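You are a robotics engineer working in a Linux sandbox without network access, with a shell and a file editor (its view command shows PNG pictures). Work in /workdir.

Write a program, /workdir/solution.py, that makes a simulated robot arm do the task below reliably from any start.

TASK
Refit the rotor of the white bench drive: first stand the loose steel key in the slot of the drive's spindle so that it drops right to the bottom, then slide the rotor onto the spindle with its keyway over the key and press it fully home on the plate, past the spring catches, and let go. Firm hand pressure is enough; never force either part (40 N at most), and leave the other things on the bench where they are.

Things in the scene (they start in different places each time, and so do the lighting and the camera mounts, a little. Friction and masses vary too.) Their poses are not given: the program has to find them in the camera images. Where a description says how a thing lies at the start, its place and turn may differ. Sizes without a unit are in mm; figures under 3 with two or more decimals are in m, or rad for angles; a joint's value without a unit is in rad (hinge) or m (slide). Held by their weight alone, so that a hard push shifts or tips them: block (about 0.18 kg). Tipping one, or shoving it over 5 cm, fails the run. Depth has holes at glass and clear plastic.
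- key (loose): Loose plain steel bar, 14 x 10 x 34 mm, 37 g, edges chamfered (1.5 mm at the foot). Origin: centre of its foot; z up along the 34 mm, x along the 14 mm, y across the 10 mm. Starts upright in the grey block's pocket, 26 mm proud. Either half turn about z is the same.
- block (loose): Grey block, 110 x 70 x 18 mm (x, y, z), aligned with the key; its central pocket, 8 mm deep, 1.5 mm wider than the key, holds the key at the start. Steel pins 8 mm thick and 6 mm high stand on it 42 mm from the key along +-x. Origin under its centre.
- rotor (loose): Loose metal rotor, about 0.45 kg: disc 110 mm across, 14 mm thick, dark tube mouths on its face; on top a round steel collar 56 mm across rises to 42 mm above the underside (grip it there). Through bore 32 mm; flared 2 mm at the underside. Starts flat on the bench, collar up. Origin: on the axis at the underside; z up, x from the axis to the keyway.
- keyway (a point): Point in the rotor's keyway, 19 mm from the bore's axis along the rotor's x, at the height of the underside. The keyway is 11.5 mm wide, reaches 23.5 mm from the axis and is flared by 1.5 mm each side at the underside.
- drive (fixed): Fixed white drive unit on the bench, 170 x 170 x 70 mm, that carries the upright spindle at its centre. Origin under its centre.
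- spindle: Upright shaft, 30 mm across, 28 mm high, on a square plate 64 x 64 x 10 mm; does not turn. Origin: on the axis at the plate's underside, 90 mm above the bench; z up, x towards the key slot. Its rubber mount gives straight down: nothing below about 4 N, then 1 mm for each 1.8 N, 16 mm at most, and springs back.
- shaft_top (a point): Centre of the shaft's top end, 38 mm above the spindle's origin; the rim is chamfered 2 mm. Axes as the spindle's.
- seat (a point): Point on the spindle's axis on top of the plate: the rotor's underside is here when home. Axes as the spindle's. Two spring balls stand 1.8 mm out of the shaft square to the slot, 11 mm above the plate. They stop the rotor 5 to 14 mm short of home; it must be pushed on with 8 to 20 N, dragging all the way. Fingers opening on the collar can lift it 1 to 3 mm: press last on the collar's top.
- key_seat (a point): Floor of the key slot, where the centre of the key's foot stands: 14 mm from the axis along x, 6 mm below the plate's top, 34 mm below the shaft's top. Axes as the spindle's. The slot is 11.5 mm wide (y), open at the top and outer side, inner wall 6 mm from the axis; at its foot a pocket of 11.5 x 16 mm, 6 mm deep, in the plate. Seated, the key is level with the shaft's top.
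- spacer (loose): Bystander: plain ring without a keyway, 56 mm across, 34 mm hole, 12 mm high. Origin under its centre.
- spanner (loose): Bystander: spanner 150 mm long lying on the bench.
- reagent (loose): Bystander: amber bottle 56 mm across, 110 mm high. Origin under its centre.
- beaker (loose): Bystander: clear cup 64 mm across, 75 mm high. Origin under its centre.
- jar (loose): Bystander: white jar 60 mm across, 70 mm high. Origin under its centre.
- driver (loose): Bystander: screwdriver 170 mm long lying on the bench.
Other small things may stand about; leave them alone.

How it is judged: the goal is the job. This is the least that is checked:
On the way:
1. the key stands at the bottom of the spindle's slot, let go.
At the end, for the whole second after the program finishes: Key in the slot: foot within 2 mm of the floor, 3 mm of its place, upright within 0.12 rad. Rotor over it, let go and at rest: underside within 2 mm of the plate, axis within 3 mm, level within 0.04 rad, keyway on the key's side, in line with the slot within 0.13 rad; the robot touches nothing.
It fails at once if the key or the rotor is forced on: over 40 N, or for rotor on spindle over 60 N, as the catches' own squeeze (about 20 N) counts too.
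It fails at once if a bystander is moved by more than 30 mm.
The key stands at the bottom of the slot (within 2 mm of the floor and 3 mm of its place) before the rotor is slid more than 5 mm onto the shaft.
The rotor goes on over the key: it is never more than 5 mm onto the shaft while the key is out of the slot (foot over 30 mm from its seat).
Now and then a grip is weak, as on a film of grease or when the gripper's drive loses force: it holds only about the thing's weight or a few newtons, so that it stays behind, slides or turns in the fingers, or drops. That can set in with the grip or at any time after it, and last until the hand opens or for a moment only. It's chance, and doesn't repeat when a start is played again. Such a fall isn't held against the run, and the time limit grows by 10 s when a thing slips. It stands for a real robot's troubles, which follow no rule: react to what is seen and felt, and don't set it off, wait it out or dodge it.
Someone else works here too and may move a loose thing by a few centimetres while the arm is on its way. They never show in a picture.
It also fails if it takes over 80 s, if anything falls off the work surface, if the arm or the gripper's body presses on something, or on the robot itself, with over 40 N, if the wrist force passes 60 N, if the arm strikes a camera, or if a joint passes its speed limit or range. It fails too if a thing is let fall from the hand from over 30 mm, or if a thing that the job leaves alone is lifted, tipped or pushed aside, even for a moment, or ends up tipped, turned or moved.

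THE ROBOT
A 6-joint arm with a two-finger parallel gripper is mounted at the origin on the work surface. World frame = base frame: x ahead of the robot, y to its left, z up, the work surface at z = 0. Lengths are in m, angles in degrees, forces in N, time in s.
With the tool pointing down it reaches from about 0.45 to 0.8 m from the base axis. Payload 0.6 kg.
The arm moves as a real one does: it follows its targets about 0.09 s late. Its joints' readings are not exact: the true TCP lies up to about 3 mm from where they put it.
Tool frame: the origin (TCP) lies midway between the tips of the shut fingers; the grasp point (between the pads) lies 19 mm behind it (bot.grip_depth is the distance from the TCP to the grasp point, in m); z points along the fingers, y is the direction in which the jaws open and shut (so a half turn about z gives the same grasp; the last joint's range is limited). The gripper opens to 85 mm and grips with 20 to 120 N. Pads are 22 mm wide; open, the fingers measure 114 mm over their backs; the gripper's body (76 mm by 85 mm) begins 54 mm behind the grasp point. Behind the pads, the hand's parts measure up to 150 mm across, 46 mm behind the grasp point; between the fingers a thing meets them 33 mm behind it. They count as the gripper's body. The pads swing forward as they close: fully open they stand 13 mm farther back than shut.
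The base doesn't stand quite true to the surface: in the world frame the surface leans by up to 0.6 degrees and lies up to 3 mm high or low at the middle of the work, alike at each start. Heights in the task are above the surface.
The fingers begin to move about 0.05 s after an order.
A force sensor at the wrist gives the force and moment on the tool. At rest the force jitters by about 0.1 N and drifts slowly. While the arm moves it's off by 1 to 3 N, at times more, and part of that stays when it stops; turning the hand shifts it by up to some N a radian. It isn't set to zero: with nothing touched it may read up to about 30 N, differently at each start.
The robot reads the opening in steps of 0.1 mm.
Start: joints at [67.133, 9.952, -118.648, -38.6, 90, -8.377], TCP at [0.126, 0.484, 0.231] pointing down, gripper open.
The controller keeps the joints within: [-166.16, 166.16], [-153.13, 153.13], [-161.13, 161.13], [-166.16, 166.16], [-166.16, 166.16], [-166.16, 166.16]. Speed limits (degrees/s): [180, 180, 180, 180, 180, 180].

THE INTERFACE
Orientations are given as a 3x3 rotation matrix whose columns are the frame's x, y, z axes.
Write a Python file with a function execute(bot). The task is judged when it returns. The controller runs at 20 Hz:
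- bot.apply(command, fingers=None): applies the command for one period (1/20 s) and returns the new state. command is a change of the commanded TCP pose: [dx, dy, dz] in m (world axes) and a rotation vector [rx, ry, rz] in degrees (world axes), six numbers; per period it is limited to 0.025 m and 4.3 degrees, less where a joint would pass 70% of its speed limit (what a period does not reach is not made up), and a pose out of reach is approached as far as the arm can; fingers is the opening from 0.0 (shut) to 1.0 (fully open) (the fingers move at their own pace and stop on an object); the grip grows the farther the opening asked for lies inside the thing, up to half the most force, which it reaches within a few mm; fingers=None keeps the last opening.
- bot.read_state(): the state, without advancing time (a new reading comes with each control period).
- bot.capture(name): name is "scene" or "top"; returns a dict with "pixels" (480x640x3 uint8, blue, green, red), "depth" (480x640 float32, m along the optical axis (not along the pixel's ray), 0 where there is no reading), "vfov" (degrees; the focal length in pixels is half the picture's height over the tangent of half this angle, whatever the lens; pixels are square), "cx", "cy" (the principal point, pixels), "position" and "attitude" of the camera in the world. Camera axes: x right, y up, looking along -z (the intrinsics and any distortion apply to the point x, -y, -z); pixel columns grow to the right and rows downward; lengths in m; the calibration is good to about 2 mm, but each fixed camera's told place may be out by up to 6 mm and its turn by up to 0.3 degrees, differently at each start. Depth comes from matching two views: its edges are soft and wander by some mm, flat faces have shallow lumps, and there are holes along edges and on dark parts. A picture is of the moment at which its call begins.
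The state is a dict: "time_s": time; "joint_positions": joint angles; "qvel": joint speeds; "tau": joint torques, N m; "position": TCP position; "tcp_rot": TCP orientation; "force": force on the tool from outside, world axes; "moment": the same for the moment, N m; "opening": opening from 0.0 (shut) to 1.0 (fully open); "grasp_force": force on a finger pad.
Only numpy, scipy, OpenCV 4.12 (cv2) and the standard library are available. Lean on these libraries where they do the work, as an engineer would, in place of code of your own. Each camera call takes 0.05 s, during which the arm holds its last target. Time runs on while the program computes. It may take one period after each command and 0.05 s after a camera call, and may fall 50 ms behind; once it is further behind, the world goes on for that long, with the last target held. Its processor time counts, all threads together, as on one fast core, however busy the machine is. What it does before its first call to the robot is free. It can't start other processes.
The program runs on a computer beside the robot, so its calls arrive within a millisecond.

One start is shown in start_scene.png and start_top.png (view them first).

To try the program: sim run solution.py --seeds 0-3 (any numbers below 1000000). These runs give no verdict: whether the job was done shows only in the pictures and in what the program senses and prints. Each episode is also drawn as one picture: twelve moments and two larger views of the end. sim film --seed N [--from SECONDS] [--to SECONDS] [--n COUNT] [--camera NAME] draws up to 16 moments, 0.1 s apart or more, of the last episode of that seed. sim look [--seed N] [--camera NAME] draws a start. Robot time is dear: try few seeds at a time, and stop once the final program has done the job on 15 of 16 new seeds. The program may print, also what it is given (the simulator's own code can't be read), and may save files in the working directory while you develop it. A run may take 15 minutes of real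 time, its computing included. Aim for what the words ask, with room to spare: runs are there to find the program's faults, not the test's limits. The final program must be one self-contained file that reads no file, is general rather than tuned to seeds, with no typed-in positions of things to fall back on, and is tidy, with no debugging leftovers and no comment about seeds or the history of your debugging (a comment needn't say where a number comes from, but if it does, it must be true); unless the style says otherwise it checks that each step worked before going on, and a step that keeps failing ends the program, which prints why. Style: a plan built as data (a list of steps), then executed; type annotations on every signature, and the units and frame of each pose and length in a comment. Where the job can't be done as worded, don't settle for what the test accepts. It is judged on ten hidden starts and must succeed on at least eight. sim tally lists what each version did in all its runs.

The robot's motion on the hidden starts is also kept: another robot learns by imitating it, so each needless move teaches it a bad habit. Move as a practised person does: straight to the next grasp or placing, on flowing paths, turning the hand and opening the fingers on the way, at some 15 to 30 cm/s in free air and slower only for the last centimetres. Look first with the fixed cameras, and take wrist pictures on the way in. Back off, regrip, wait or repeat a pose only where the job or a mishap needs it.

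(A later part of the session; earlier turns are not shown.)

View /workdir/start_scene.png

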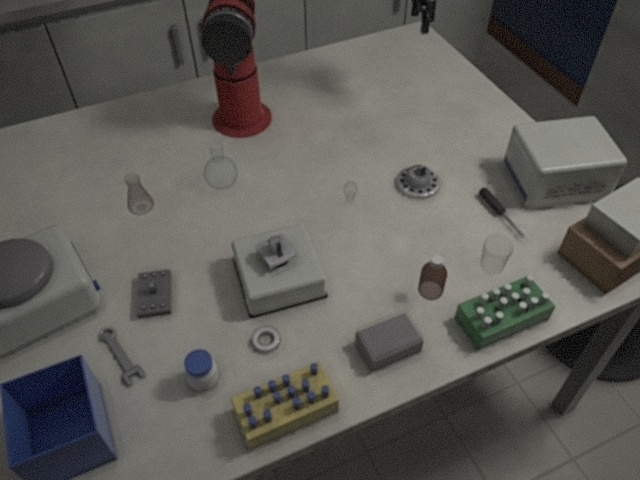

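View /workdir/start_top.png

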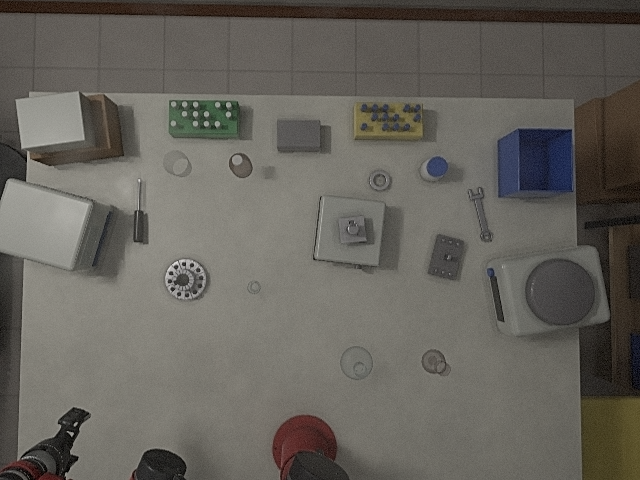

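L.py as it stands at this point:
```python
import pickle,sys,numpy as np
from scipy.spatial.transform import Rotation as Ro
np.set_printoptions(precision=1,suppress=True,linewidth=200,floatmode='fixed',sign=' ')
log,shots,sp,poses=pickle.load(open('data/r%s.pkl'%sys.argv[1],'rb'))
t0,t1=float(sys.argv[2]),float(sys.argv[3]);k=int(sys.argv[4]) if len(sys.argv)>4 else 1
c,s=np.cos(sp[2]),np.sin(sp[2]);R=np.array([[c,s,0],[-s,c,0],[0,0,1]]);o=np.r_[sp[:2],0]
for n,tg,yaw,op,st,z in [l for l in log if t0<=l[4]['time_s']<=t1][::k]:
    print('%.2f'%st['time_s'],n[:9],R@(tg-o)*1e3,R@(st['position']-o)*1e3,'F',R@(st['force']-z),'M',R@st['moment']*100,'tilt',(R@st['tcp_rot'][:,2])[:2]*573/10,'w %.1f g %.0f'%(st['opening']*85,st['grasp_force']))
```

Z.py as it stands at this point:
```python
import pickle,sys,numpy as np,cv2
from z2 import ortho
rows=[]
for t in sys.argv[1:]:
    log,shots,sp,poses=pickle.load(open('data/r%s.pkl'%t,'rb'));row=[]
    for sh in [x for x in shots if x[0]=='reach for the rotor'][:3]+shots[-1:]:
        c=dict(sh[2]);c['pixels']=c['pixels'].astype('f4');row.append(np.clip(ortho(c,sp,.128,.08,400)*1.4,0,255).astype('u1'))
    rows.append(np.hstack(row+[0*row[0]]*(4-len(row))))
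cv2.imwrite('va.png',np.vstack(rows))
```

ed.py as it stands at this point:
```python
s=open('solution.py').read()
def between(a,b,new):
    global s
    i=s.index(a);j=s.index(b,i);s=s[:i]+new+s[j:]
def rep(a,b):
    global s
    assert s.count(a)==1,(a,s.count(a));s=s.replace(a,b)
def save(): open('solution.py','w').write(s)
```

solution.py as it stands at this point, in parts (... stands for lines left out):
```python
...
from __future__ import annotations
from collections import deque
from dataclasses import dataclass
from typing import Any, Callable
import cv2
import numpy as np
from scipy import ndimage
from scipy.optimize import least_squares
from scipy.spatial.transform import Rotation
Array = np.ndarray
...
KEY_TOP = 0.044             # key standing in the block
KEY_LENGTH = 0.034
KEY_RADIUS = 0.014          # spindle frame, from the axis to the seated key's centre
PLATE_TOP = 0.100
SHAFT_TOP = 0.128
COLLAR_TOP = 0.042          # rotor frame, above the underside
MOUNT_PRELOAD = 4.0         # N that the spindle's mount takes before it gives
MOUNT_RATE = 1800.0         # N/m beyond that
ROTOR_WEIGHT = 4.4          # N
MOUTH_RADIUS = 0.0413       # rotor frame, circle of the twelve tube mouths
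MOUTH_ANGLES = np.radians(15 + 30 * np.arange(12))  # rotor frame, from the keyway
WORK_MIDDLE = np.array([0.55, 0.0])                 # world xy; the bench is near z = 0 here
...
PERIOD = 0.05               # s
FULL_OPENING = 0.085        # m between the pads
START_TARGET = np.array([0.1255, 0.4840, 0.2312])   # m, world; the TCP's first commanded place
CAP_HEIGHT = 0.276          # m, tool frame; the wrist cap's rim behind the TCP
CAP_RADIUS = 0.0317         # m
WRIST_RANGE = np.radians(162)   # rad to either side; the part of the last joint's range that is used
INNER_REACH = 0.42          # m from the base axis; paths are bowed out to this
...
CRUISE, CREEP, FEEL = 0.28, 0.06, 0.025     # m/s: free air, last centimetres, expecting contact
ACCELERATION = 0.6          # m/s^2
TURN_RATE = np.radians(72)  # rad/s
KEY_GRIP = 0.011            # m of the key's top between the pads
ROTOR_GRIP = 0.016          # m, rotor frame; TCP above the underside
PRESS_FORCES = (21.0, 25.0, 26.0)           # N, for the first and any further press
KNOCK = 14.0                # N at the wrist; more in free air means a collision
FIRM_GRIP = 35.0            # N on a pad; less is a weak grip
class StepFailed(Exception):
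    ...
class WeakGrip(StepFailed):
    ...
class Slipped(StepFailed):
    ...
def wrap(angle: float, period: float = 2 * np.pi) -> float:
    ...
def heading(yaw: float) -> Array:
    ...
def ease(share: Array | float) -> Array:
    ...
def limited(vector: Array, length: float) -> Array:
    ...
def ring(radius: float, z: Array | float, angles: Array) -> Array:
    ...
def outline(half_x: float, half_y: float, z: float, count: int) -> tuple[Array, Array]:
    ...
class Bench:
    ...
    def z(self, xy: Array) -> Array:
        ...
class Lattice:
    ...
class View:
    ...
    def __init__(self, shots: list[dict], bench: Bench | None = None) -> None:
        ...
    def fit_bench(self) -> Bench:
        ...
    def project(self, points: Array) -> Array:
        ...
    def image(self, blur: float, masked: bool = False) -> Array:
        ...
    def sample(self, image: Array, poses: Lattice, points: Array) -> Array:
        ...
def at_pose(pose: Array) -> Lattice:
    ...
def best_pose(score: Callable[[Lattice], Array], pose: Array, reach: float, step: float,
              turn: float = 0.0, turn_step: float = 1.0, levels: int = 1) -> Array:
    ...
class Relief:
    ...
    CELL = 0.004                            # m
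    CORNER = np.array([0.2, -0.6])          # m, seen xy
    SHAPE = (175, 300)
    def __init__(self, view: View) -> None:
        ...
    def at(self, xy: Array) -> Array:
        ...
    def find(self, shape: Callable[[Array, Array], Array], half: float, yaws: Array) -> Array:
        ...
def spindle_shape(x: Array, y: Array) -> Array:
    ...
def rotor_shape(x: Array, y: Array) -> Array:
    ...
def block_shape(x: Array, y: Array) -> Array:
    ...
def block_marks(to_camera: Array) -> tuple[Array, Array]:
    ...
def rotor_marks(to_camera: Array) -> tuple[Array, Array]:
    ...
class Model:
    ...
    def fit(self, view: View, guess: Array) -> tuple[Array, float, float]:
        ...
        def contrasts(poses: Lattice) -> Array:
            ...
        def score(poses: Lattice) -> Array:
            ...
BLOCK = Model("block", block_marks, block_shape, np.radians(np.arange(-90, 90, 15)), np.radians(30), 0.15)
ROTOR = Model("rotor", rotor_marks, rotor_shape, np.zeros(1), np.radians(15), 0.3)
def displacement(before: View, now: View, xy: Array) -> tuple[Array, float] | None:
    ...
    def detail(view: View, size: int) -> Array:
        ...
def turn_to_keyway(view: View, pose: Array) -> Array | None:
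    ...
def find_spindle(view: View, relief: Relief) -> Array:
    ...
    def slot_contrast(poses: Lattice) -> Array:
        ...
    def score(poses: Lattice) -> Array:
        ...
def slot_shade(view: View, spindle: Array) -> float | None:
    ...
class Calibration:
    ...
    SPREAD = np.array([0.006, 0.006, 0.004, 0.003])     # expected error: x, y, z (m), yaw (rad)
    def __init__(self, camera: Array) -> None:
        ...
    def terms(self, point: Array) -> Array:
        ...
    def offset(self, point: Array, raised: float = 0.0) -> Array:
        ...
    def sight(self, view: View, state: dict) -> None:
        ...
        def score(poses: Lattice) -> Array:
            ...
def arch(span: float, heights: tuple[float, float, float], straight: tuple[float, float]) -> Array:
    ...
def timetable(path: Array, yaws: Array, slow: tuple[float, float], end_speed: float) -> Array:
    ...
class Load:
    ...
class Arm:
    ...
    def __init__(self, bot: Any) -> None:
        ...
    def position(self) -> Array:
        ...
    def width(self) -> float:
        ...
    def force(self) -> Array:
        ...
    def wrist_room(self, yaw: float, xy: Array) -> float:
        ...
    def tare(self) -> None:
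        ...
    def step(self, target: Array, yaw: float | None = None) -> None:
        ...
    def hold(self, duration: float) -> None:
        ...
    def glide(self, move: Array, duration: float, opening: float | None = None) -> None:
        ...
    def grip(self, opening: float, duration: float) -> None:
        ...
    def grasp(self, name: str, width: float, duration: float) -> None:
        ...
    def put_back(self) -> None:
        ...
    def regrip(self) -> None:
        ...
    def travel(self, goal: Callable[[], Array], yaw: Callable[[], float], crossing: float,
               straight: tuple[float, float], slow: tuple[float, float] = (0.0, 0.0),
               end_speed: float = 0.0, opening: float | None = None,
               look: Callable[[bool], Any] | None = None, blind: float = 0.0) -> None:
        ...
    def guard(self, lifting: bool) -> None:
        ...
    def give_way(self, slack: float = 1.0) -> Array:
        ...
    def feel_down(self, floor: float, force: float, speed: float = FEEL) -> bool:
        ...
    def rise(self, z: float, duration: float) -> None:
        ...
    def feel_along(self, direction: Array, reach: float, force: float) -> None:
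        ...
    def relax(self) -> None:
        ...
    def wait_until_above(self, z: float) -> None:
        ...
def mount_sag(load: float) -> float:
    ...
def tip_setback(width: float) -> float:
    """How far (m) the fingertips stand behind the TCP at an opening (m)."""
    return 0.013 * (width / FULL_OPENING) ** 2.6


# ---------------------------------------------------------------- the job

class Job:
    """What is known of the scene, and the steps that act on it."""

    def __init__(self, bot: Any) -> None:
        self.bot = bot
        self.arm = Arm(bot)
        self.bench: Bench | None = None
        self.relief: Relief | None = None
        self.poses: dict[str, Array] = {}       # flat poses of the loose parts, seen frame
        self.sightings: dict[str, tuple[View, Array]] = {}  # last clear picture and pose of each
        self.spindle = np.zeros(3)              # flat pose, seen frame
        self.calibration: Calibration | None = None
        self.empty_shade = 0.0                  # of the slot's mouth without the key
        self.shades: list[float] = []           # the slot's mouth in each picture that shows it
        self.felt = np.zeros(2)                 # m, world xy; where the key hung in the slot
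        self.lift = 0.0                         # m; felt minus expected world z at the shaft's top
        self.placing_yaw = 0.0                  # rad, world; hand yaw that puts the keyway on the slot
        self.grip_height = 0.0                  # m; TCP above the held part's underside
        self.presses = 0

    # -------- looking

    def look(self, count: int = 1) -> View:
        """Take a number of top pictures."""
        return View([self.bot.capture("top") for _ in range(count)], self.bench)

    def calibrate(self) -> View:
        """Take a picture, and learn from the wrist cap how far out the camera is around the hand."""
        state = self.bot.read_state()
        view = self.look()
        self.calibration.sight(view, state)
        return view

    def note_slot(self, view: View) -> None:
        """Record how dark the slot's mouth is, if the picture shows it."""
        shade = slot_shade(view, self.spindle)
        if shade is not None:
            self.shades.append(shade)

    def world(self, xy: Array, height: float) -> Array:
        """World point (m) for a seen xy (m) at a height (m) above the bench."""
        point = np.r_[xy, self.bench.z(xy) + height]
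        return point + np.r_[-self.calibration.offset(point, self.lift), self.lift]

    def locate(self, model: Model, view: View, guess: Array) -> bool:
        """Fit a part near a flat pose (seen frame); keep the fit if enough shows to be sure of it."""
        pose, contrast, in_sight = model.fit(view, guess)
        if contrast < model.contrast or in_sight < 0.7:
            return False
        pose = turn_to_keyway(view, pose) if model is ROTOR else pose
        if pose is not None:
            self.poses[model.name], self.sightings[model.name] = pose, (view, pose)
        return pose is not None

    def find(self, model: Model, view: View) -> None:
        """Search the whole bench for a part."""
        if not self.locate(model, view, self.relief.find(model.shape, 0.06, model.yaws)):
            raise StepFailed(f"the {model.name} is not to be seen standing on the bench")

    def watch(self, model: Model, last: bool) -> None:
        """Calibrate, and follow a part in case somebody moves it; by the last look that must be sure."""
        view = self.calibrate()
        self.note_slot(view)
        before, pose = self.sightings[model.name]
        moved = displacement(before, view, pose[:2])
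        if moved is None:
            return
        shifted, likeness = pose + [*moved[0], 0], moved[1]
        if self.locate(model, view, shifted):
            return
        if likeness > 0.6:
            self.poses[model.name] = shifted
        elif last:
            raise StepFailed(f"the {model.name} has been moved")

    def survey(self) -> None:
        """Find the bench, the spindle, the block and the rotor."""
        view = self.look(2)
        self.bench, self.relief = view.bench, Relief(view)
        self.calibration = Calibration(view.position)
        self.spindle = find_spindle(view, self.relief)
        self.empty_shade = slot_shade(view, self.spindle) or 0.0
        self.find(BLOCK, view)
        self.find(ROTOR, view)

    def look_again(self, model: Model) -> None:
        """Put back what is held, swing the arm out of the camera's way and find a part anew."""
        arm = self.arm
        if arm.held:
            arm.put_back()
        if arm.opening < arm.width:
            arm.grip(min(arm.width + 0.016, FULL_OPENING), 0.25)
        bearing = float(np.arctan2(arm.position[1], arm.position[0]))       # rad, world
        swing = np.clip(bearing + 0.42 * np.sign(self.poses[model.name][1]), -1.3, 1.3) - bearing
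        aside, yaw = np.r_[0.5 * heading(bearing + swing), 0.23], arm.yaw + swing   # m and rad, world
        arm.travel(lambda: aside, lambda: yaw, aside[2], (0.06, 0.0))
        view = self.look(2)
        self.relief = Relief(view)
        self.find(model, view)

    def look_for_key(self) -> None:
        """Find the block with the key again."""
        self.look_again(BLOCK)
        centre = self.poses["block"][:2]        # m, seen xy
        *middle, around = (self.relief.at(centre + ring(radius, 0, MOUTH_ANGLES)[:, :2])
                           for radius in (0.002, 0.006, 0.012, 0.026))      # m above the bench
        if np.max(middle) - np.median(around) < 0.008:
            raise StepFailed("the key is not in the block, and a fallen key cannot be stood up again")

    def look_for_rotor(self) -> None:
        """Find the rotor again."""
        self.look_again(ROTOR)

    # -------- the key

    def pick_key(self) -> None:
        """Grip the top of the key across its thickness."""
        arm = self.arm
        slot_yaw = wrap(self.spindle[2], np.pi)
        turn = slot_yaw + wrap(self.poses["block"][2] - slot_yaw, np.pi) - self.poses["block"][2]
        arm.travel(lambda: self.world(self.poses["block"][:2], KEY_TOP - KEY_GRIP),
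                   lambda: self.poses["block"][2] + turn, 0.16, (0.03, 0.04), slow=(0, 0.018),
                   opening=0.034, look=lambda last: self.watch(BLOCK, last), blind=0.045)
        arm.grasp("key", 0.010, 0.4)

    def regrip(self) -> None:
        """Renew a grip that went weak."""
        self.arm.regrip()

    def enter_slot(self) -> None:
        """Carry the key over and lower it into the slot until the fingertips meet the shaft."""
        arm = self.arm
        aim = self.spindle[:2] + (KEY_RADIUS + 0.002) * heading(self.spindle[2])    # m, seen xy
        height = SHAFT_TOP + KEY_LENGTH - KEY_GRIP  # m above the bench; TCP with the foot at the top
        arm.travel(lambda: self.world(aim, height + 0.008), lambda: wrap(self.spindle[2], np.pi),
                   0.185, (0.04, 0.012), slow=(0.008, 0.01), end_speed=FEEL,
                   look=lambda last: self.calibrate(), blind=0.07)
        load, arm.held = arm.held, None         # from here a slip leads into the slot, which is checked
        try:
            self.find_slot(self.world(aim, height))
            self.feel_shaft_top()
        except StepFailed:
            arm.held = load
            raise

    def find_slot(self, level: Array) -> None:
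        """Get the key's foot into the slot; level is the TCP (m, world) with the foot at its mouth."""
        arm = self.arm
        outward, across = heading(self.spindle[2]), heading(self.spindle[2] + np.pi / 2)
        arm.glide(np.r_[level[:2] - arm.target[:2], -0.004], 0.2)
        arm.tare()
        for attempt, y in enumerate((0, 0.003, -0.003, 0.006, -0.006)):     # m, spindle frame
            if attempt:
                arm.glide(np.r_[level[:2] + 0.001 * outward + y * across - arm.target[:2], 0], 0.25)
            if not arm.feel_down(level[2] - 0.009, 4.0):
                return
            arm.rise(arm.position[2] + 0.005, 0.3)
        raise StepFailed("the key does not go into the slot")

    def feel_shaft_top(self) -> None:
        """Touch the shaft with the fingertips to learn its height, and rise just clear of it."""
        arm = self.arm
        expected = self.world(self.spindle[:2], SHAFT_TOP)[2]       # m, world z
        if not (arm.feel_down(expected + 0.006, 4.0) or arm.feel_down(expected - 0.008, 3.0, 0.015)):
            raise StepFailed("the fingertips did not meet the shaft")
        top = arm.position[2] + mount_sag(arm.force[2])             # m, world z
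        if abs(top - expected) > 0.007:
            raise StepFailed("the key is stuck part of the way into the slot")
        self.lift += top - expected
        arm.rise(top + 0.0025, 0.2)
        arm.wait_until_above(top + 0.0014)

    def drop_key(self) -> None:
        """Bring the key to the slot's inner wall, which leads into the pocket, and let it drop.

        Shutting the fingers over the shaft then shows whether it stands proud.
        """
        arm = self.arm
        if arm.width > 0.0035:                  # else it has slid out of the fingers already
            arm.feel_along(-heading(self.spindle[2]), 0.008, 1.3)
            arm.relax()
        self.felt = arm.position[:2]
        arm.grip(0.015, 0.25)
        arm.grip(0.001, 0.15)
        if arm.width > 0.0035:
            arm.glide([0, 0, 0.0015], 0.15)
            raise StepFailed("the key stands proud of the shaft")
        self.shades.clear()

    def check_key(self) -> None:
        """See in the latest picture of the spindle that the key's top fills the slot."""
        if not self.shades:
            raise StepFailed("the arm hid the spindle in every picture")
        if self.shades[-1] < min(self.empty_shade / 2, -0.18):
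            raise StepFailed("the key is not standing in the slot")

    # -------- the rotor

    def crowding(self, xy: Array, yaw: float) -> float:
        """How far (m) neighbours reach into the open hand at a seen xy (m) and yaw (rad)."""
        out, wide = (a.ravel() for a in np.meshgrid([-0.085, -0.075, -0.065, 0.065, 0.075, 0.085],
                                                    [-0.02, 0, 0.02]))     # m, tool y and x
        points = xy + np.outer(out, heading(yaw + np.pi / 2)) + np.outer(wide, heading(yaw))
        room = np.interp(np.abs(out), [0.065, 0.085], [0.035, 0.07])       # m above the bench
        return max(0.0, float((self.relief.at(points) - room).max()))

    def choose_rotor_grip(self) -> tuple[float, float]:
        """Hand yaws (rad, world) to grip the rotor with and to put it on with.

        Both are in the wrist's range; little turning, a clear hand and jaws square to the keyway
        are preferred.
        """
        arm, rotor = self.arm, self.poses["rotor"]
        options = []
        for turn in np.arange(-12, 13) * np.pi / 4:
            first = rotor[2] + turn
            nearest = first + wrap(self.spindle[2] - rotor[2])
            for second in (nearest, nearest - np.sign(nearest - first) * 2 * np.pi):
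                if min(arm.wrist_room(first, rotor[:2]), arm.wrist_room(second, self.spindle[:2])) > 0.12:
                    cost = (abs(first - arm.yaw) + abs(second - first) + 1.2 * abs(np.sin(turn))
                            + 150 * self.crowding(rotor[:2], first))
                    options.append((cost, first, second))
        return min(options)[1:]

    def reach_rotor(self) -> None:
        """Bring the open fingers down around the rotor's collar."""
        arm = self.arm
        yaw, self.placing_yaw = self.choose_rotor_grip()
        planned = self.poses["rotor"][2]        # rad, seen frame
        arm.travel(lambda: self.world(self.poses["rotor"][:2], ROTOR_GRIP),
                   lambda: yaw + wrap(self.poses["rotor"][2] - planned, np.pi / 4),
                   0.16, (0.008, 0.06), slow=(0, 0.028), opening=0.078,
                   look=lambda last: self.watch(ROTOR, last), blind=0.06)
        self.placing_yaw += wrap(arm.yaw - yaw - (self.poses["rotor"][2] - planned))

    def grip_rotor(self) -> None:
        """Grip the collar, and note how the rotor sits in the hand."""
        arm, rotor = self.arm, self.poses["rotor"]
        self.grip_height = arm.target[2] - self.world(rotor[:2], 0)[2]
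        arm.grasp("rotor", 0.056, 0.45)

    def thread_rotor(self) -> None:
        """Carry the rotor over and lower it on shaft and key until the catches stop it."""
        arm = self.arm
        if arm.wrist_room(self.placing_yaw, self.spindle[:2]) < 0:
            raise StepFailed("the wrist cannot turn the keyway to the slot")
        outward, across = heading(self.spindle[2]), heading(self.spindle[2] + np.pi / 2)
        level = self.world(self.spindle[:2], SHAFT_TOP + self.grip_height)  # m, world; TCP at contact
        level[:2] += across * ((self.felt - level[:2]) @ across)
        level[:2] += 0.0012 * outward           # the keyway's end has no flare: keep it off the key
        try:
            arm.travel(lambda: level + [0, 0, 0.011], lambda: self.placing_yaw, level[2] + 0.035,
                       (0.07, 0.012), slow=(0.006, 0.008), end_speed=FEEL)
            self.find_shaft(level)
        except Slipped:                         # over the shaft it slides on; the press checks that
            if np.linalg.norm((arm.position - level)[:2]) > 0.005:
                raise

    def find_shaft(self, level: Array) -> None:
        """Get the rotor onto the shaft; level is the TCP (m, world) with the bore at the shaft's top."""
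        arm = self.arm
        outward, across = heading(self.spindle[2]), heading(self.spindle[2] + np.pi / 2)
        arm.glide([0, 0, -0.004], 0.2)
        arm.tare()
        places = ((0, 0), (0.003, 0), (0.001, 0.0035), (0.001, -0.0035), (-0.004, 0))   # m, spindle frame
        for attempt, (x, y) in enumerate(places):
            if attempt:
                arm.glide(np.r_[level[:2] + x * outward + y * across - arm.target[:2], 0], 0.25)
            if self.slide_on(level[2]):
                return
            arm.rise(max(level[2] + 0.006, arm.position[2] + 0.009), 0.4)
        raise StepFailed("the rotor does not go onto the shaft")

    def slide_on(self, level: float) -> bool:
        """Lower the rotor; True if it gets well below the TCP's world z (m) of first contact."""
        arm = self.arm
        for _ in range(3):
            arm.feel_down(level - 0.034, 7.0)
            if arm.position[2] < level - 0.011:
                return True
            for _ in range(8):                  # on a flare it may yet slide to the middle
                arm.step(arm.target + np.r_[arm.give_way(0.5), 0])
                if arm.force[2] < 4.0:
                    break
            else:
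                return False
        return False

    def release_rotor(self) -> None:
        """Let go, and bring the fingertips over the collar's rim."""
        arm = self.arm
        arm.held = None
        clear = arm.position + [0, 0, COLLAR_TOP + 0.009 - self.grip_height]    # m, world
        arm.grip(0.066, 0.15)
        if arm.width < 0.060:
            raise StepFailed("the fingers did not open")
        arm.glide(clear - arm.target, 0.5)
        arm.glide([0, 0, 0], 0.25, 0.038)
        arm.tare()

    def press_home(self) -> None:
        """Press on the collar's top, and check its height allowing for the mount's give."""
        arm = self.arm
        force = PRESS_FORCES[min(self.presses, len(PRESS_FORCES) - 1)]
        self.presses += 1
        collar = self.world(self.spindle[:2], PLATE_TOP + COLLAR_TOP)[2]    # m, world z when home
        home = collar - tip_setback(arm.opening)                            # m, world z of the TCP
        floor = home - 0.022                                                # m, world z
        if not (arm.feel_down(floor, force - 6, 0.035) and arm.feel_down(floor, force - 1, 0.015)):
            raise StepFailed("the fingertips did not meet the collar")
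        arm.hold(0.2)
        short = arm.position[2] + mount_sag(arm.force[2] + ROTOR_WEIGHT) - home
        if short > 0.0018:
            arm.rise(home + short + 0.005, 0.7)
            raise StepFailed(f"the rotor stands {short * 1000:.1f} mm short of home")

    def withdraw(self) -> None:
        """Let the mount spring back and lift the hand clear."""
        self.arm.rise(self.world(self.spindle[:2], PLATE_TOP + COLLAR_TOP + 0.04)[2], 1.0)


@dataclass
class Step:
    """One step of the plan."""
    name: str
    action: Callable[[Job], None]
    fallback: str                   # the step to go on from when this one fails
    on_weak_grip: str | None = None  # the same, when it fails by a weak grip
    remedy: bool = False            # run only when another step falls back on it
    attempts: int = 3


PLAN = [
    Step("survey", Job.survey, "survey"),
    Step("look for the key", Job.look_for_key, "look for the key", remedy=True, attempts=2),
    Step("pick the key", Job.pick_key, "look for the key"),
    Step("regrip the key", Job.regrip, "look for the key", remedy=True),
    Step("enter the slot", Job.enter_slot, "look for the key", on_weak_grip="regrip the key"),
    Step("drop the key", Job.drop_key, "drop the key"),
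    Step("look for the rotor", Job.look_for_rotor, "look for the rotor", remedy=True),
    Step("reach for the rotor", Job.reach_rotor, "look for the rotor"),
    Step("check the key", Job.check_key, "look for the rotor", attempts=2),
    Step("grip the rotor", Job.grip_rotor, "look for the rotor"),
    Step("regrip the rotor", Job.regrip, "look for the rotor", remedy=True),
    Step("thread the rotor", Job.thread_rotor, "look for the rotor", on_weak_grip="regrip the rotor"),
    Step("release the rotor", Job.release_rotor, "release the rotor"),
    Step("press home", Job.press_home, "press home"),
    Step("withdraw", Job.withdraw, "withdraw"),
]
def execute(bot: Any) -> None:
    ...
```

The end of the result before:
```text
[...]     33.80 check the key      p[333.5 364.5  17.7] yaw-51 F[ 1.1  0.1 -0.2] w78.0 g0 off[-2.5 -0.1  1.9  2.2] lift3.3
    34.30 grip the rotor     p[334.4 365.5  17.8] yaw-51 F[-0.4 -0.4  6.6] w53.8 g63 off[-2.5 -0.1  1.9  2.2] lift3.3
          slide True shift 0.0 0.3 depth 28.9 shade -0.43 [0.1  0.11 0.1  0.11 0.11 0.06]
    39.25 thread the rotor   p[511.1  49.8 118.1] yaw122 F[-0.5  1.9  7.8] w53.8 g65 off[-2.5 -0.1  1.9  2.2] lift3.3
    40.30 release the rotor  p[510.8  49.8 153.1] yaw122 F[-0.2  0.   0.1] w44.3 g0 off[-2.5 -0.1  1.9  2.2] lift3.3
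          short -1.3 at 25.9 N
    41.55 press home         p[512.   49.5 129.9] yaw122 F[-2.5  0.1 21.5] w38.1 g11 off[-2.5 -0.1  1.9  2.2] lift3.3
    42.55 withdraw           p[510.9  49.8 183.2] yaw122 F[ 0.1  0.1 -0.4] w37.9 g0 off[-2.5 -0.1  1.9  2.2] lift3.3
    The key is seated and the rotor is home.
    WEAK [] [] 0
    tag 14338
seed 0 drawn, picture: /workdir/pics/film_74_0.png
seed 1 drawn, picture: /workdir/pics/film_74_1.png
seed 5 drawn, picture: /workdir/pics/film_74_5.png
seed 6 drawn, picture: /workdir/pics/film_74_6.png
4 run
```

```bash
cd /workdir; python3 L.py 11879 6.9 9.6 2 | cut -c1-140; echo; python3 L.py 45601 10.3 12.2 2| cut -c1-140; python3 Z.py 45601 14338
```

View /workdir/va.png

```text
6.90 enter the [ 12.9  -1.6 167.9] [ 13.3  -2.7 174.9] F [-0.3  0.7  1.0] M [ 14.9 -11.2  -1.8] tilt [ 0.2  0.0] w 7.8 g 59
7.00 enter the [ 12.9  -1.6 161.8] [ 13.1  -1.8 167.8] F [ 0.1  0.7  0.0] M [ 13.4 -12.1  -1.5] tilt [ 0.1  0.0] w 7.8 g 59
7.10 enter the [ 12.9  -1.6 158.9] [ 12.5  -1.8 160.9] F [ 0.2  1.0 -0.2] M [ 14.6 -12.8  -2.0] tilt [-0.1  0.0] w 7.8 g 59
7.20 enter the [  12.9    0.6  156.9] [ 12.5  -1.7 158.1] F [-0.1  0.3 -0.5] M [ 11.9 -12.1  -2.4] tilt [-0.1 -0.0] w 7.8 g 59
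7.30 enter the [  12.9    2.9  154.9] [  13.6    0.7  157.1] F [ 0.4  0.5  0.1] M [ 13.6 -14.2  -3.6] tilt [ 0.1  0.0] w 7.8 g 59
7.40 enter the [  12.9    2.9  152.4] [  13.0    2.6  154.5] F [-0.2  0.3  0.4] M [ 15.0 -10.6  -2.1] tilt [ 0.0  0.0] w 7.8 g 59
7.50 enter the [  12.9    2.9  149.9] [  13.2    2.8  152.2] F [ 0.1 -0.0  0.3] M [ 12.8 -13.0  -0.9] tilt [ 0.0  0.0] w 7.8 g 59
7.60 enter the [  12.9    2.9  147.4] [  13.2    2.8  149.7] F [ 0.4  0.2  1.2] M [ 13.2 -25.7  -3.4] tilt [ 0.0  0.0] w 7.8 g 59
7.70 enter the [  12.9    2.9  144.9] [  14.3    2.8  148.3] F [ 1.8  0.2  2.2] M [ 14.7 -54.0  -3.4] tilt [ 0.2  0.0] w 7.8 g 59
7.80 enter the [  13.4    2.9  142.4] [  14.8    2.7  146.2] F [ 4.1  0.4  1.3] M [  12.0 -102.1   -2.3] tilt [ 0.3  0.0] w 7.8 g 59
7.90 enter the [  15.0    3.0  139.9] [  15.1    2.7  143.2] F [ 4.5  0.4  1.6] M [  10.0 -114.0   -3.5] tilt [ 0.2 -0.0] w 7.8 g 59
8.00 enter the [  16.7    3.1  137.4] [  15.5    2.9  139.6] F [ 4.1 -0.0  1.2] M [  12.4 -108.9   -2.8] tilt [ 0.0 -0.0] w 7.8 g 59
8.10 enter the [  17.9    3.2  134.9] [  15.9    3.0  135.9] F [ 2.4  0.4  0.8] M [ 11.8 -60.5  -3.6] tilt [-0.2 -0.0] w 7.8 g 59
8.20 enter the [  18.2    3.2  132.4] [  16.2    3.2  132.8] F [ 0.1  0.1  0.1] M [ 12.9 -19.9  -1.6] tilt [-0.3 -0.0] w 7.8 g 59
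8.30 enter the [  18.2    3.2  130.9] [  16.9    3.3  130.9] F [ 0.2  0.0 -0.2] M [ 12.7 -11.8  -1.0] tilt [-0.2 -0.0] w 7.8 g 59
8.40 enter the [  18.2    3.2  129.4] [  18.0    3.3  130.3] F [-0.1 -0.2  0.3] M [ 13.9 -13.6  -2.2] tilt [-0.1 -0.0] w 7.8 g 59
8.50 enter the [  18.2    3.2  127.9] [  18.3    3.3  129.2] F [ 0.2  0.2  0.1] M [ 11.9 -12.3  -3.2] tilt [-0.0 -0.0] w 7.8 g 59
8.60 enter the [  18.2    3.2  126.4] [  18.2    3.3  127.6] F [-0.0 -0.1  0.1] M [ 12.6 -11.1  -2.2] tilt [-0.0 -0.0] w 7.8 g 59
8.70 enter the [  18.2    3.2  124.9] [  18.2    3.3  126.2] F [ 0.0 -0.1  0.2] M [ 12.1 -12.4  -2.2] tilt [-0.0 -0.0] w 7.8 g 59
8.80 enter the [  18.2    3.2  123.4] [  18.2    3.3  124.7] F [ 0.1  0.1  0.1] M [ 11.3 -11.3  -2.7] tilt [-0.0 -0.0] w 7.8 g 59
8.90 enter the [  18.2    3.2  121.9] [  18.2    3.3  123.2] F [-0.3 -0.0  0.1] M [ 11.6 -11.7  -1.4] tilt [ 0.0 -0.0] w 7.8 g 59
9.00 enter the [  18.2    3.2  120.4] [  19.3    3.3  122.8] F [-1.0 -0.1  4.6] M [14.7  6.6 -3.0] tilt [ 0.2  0.0] w 7.8 g 60
9.10 enter the [  18.2    3.2  123.0] [  19.3    3.3  122.0] F [-0.3  0.3  5.1] M [17.3 -8.8 -1.5] tilt [ 0.2  0.0] w 7.8 g 60
9.20 enter the [  18.2    3.2  125.7] [  18.0    3.2  123.2] F [ 0.5 -0.4  0.9] M [ 11.6 -16.4  -1.9] tilt [-0.0 -0.0] w 7.8 g 59
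9.30 enter the [  18.2    3.2  125.7] [  16.8    3.5  124.1] F [ 0.5  0.7 -0.7] M [ 27.3 -24.5  -3.1] tilt [-0.2  0.0] w 7.8 g 59
9.40 enter the [  18.2    3.2  125.7] [  17.1    3.4  124.5] F [ 0.2  0.5 -0.3] M [ 22.1 -14.9  -3.4] tilt [-0.2  0.0] w 7.8 g 59
9.50 drop the  [  17.7    3.2  125.7] [  17.5    3.3  125.0] F [-0.1 -0.0 -0.1] M [ 12.7 -13.5  -2.1] tilt [-0.1 -0.0] w 7.8 g 59
9.60 drop the  [  16.7    3.2  125.7] [  17.5    3.3  125.5] F [ 0.4 -0.0  0.3] M [ 15.0 -13.2  -2.8] tilt [-0.1 -0.0] w 7.8 g 59

10.30 drop the  [  19.6    0.5  132.5] [  19.7    0.6  132.7] F [-0.0  0.1 -0.2] M [-52.3 -50.7  -8.2] tilt [ 0.0  0.0] w 15.0 g 0
10.40 drop the  [  19.6    0.5  132.5] [  19.7    0.6  132.7] F [-0.1  0.2  0.0] M [-51.9 -52.4  -7.8] tilt [ 0.0  0.0] w 10.8 g 0
10.50 drop the  [  19.6    0.5  132.5] [  19.8    0.7  132.8] F [-0.4  0.7  0.9] M [-51.6 -48.0  -8.2] tilt [ 0.0  0.0] w 4.5 g 59
10.60 drop the  [  19.6    0.5  132.9] [  19.8    0.7  132.8] F [-0.5  0.2  0.8] M [-51.0 -47.9  -7.0] tilt [ 0.0  0.0] w 4.5 g 59
10.70 drop the  [  19.6    0.5  134.0] [  19.7    0.6  132.8] F [ 0.1  0.2  0.7] M [-46.7 -57.7  -9.1] tilt [-0.0 -0.0] w 4.5 g 59
10.80 drop the  [  18.6    0.5  134.0] [  19.6    0.2  133.4] F [ 0.4  0.1 -0.2] M [-53.3 -59.7  -6.6] tilt [-0.0 -0.1] w 4.4 g 59
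10.90 drop the  [  17.6    0.5  134.0] [  19.3    0.3  134.0] F [ 0.9  0.1 -0.1] M [-49.6 -76.6  -7.6] tilt [ 0.0 -0.0] w 4.4 g 59
11.00 drop the  [  19.9    0.5  134.0] [  19.0    0.1  134.5] F [ 2.7 -0.0  0.2] M [ -57.1 -112.8   -7.4] tilt [ 0.1 -0.0] w 4.4 g 59
11.10 drop the  [  20.4    0.5  134.0] [  19.4    0.4  134.3] F [ 0.1  0.3 -0.3] M [-54.0 -56.3  -8.3] tilt [ 0.0  0.0] w 4.4 g 59
11.20 drop the  [  20.4    0.6  134.0] [  19.7    0.5  134.1] F [-0.0  0.3 -0.4] M [-54.4 -53.2  -7.3] tilt [-0.0 -0.0] w 4.4 g 59
11.30 drop the  [  20.4    0.6  134.0] [  19.9    0.7  134.1] F [-0.2  0.2  0.0] M [-51.9 -53.3  -7.3] tilt [-0.0  0.0] w 6.7 g 33
11.40 drop the  [  20.4    0.6  134.0] [  20.1    0.7  134.2] F [-0.1  0.4 -0.2] M [-53.1 -51.8  -8.7] tilt [-0.0  0.0] w 12.1 g 0
11.50 drop the  [  20.4    0.6  134.0] [  20.3    0.7  134.2] F [-0.1 -0.0 -0.1] M [-52.7 -52.7  -7.5] tilt [ 0.0  0.0] w 15.0 g 0
11.60 drop the  [  20.4    0.6  134.0] [  20.4    0.6  134.1] F [-0.4  0.1  0.2] M [-53.6 -51.9  -8.3] tilt [ 0.0  0.0] w 10.8 g 0
11.70 drop the  [  20.4    0.6  134.0] [  20.8    0.1  134.2] F [-5.1 -2.5  6.8] M [-205.4  -10.5   -2.5] tilt [ 0.1 -0.1] w 2.0 g 6
11.80 drop the  [  20.4    0.6  134.0] [  21.9    0.3  135.1] F [ 0.3 -2.9  4.3] M [-109.4  -67.3   -6.5] tilt [ 0.2 -0.0] w 1.0 g 2
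11.90 reach for [  20.4    0.6  137.1] [  21.6    0.2  134.9] F [ 2.0 -0.6  1.0] M [-93.5 -74.2  -6.5] tilt [ 0.1 -0.1] w 1.5 g 2
12.00 reach for [  20.1    1.1  144.6] [ 19.3  -0.2 136.7] F [ 0.4  1.6 -3.8] M [-52.3 -48.2  -7.6] tilt [-0.3 -0.2] w 2.6 g 0
12.10 reach for [  16.6    6.5  150.3] [  19.5    1.4  144.9] F [ 1.4  1.5 -1.7] M [-58.8 -56.8  -8.7] tilt [-0.1 -0.0] w 5.5 g 0
12.20 reach for [   9.2   18.1  154.8] [  15.9    8.4  151.5] F [ 2.0  0.6 -1.5] M [-59.7 -54.8 -11.1] tilt [-0.0  0.1] w 11.9 g 0
```

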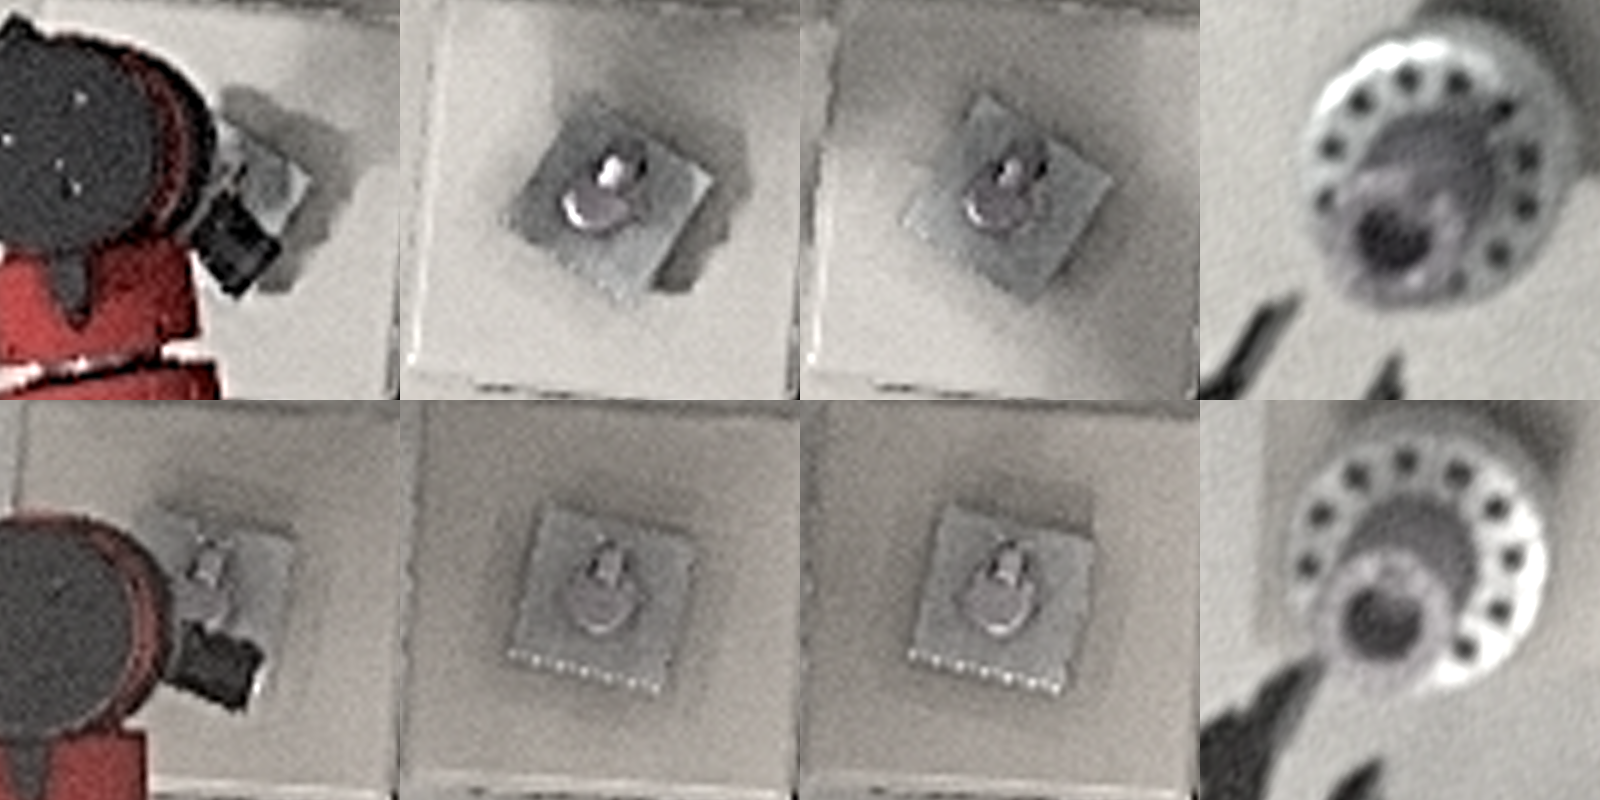

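```bash
cd /workdir; cat > p.py <<'E'
from ed import *
rep("(KEY_RADIUS + 0.002) * heading","(KEY_RADIUS + 0.001) * heading")
between('    def find_slot','    def feel_shaft_top','''    def find_slot(self, level: Array) -> None:
        """Get the key's foot into the slot; level is the TCP (m, world) with the foot at its mouth.

        A key that misses either stops on the shaft's top or is thrown outward by its chamfer.
        """
        arm = self.arm
        outward, across = heading(self.spindle[2]), heading(self.spindle[2] + np.pi / 2)
        arm.glide(np.r_[level[:2] - arm.target[:2], -0.004], 0.2)
        arm.tare()
        places = ((0, 0), (0, 0.0035), (0, -0.0035), (0.003, 0), (0, 0.007), (0, -0.007))  # m, spindle frame
        for attempt, (x, y) in enumerate(places):
            aim = level[:2] + x * outward + y * across      # m, world xy
            if attempt:
                arm.glide(np.r_[aim - arm.target[:2], 0], 0.3)
            blocked = arm.feel_down(level[2] - 0.013, 4.0)
            if not blocked and (arm.position[:2] - aim) @ outward < 0.0022:
                return
            arm.rise(max(level[2], arm.position[2]) + 0.005, 0.5)
        raise StepFailed("the key does not go into the slot")

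''')
between('''        if arm.width > 0.0035:
            arm.glide([0, 0, 0.0015]''','    def check_key','''        self.shades.clear()
        if arm.width > 0.0035 or arm.force[2] > 2.5:
            raise StepFailed("the key stands proud of the shaft")

    def reseat_key(self) -> None:
        """Bring a proud key to the inner wall, then press on it to feel whether it is down."""
        arm = self.arm
        top = self.world(self.spindle[:2], SHAFT_TOP)[2]            # m, world z
        if arm.width > 0.0035:
            arm.glide([0, 0, 0.0015], 0.15)
            arm.feel_along(-heading(self.spindle[2]), 0.008, 1.3)
            arm.relax()
        arm.grip(0.015, 0.25)
        arm.glide([0, 0, top + 0.009 - arm.target[2]], 0.3)
        arm.grip(0.0, 0.2)
        arm.feel_down(top - 0.005, 6.0, 0.015)
        proud = arm.position[2] + mount_sag(arm.force[2]) - top     # m
        arm.rise(top + 0.009, 0.3)
        if proud > 0.0015:
            arm.grip(0.018, 0.2)
            arm.glide([0, 0, -0.007], 0.3)
            arm.grip(0.0, 0.2)
            raise StepFailed(f"the key is {proud * 1000:.1f} mm short of the slot's floor")

''')
rep('''    Step("drop the key", Job.drop_key, "drop the key"),
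''','''    Step("drop the key", Job.drop_key, "reseat the key"),
    Step("reseat the key", Job.reseat_key, "reseat the key", remedy=True),
''')
save()
E
python3 p.py; cat solution.py injtail.txt > inj.py; sim run inj.py --seeds 0,5 | cut -c1-130; python3 Z.py 45601 11879
```

```text
seed 0: ran (26.7 s)
  peaks (forces smoothed over 0.04 s; joint_speed as a share of its limit): {'wrist_N': 21.6, 'joint_speed': 0.38}
  printed:
     0.00 survey             p[124.9 482.5 227.3] yaw75 F[0. 0. 0.] w85.0 g0 off[0. 0. 0. 0.] lift0.0
     4.70 pick the key       p[ 517.2 -293.8   34.5] yaw-27 F[-0.1  0.1  0.5] w7.8 g59 off[3.2 1.6 0.8 0.1] lift0.0
    11.20 enter the slot     p[495.2  57.3 132.4] yaw-2 F[-0.3 -0.1 -0. ] w7.8 g59 off[ 3.2  1.6  0.7 -0.2] lift3.0
    12.45 drop the key       p[493.6  57.  133.5] yaw-2 F[-0.1  0.   0.5] w1.0 g0 off[ 3.2  1.6  0.7 -0.2] lift3.0
    14.85 reach for the rotor p[456.5 342.2  19.4] yaw43 F[-0.7  0.3 -0.6] w78.0 g0 off[ 3.7  1.8  0.1 -2.1] lift3.0
    14.85 check the key      p[456.5 342.2  19.4] yaw43 F[-0.7  0.3 -0.6] w78.0 g0 off[ 3.7  1.8  0.1 -2.1] lift3.0
    15.35 grip the rotor     p[457.7 342.6  18.7] yaw43 F[0.4 0.1 2.4] w53.8 g65 off[ 3.7  1.8  0.1 -2.1] lift3.0
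          slide False shift 2.2 -0.1 depth 3.4 shade -0.75 [0.03 0.01 0.02]
          slide True shift 1.6 -0.4 depth 28.7 shade -0.75 [0.03 0.01 0.02]
    22.05 thread the rotor   p[481.1  57.  118.2] yaw-136 F[-1.4  0.6  8.3] w53.8 g65 off[ 3.7  1.8  0.1 -2.1] lift3.0
    23.10 release the rotor  p[480.7  56.8 153.1] yaw-136 F[ 0.   0.1 -0. ] w44.3 g0 off[ 3.7  1.8  0.1 -2.1] lift3.0
          short -1.1 at 25.7 N
    24.30 press home         p[482.1  57.  130.2] yaw-136 F[-1.9 -0.6 21.3] w38.1 g11 off[ 3.7  1.8  0.1 -2.1] lift3.0
    25.30 withdraw           p[480.8  57.  182.9] yaw-136 F[ 0.1 -0.4  0.2] w38.1 g0 off[ 3.7  1.8  0.1 -2.1] lift3.0
    The key is seated and the rotor is home.
    WEAK [] [] 0
    tag 11879
seed 5: ran (21.9 s)
  peaks (forces smoothed over 0.04 s; joint_speed as a share of its limit): {'wrist_N': 7.03, 'joint_speed': 0.48}
  printed:
     0.00 survey             p[124.9 482.5 227.3] yaw75 F[0. 0. 0.] w85.0 g0 off[0. 0. 0. 0.] lift0.0
     4.55 pick the key       p[ 391.4 -294.8   34.9] yaw25 F[ 0.1 -0.2  0.9] w7.8 g59 off[-2.   2.   2.1 -0.8] lift0.0
     8.85 enter the slot     p[486.2 127.  131.6] yaw-32 F[ 0.1 -0.1  0.1] w7.8 g59 off[-1.9  0.9  5.  -1.9] lift2.5
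    10.45 drop the key       p[489.6 125.6 132.8] yaw-32 F[-0.   0.5  0.8] w4.5 g59 off[-1.9  0.9  5.  -1.9] lift2.5
    drop the key: the key stands proud of the shaft
    13.80 reseat the key     p[490.2 125.1 132.2] yaw-32 F[-0.1  0.2  0.4] w5.1 g59 off[-1.9  0.9  5.  -1.9] lift2.5
    reseat the key: the key is 4.8 mm short of the slot's floor
    17.15 reseat the key     p[490.7 124.7 132.2] yaw-32 F[ 0.3 -0.1  0.4] w5.1 g59 off[-1.9  0.9  5.  -1.9] lift2.5
    reseat the key: the key is 4.9 mm short of the slot's floor
    20.50 reseat the key     p[491.2 124.3 132.2] yaw-32 F[-0.1  0.   0.3] w4.9 g59 off[-1.9  0.9  5.  -1.9] lift2.5
    reseat the key: the key is 5.0 mm short of the slot's floor
    Stopped: 'reseat the key' failed 3 times.
    WEAK [] [] 0
    tag 45601
seed 0 drawn, picture: /workdir/pics/film_76_0.png
seed 5 drawn, picture: /workdir/pics/film_76_5.png
2 run
```

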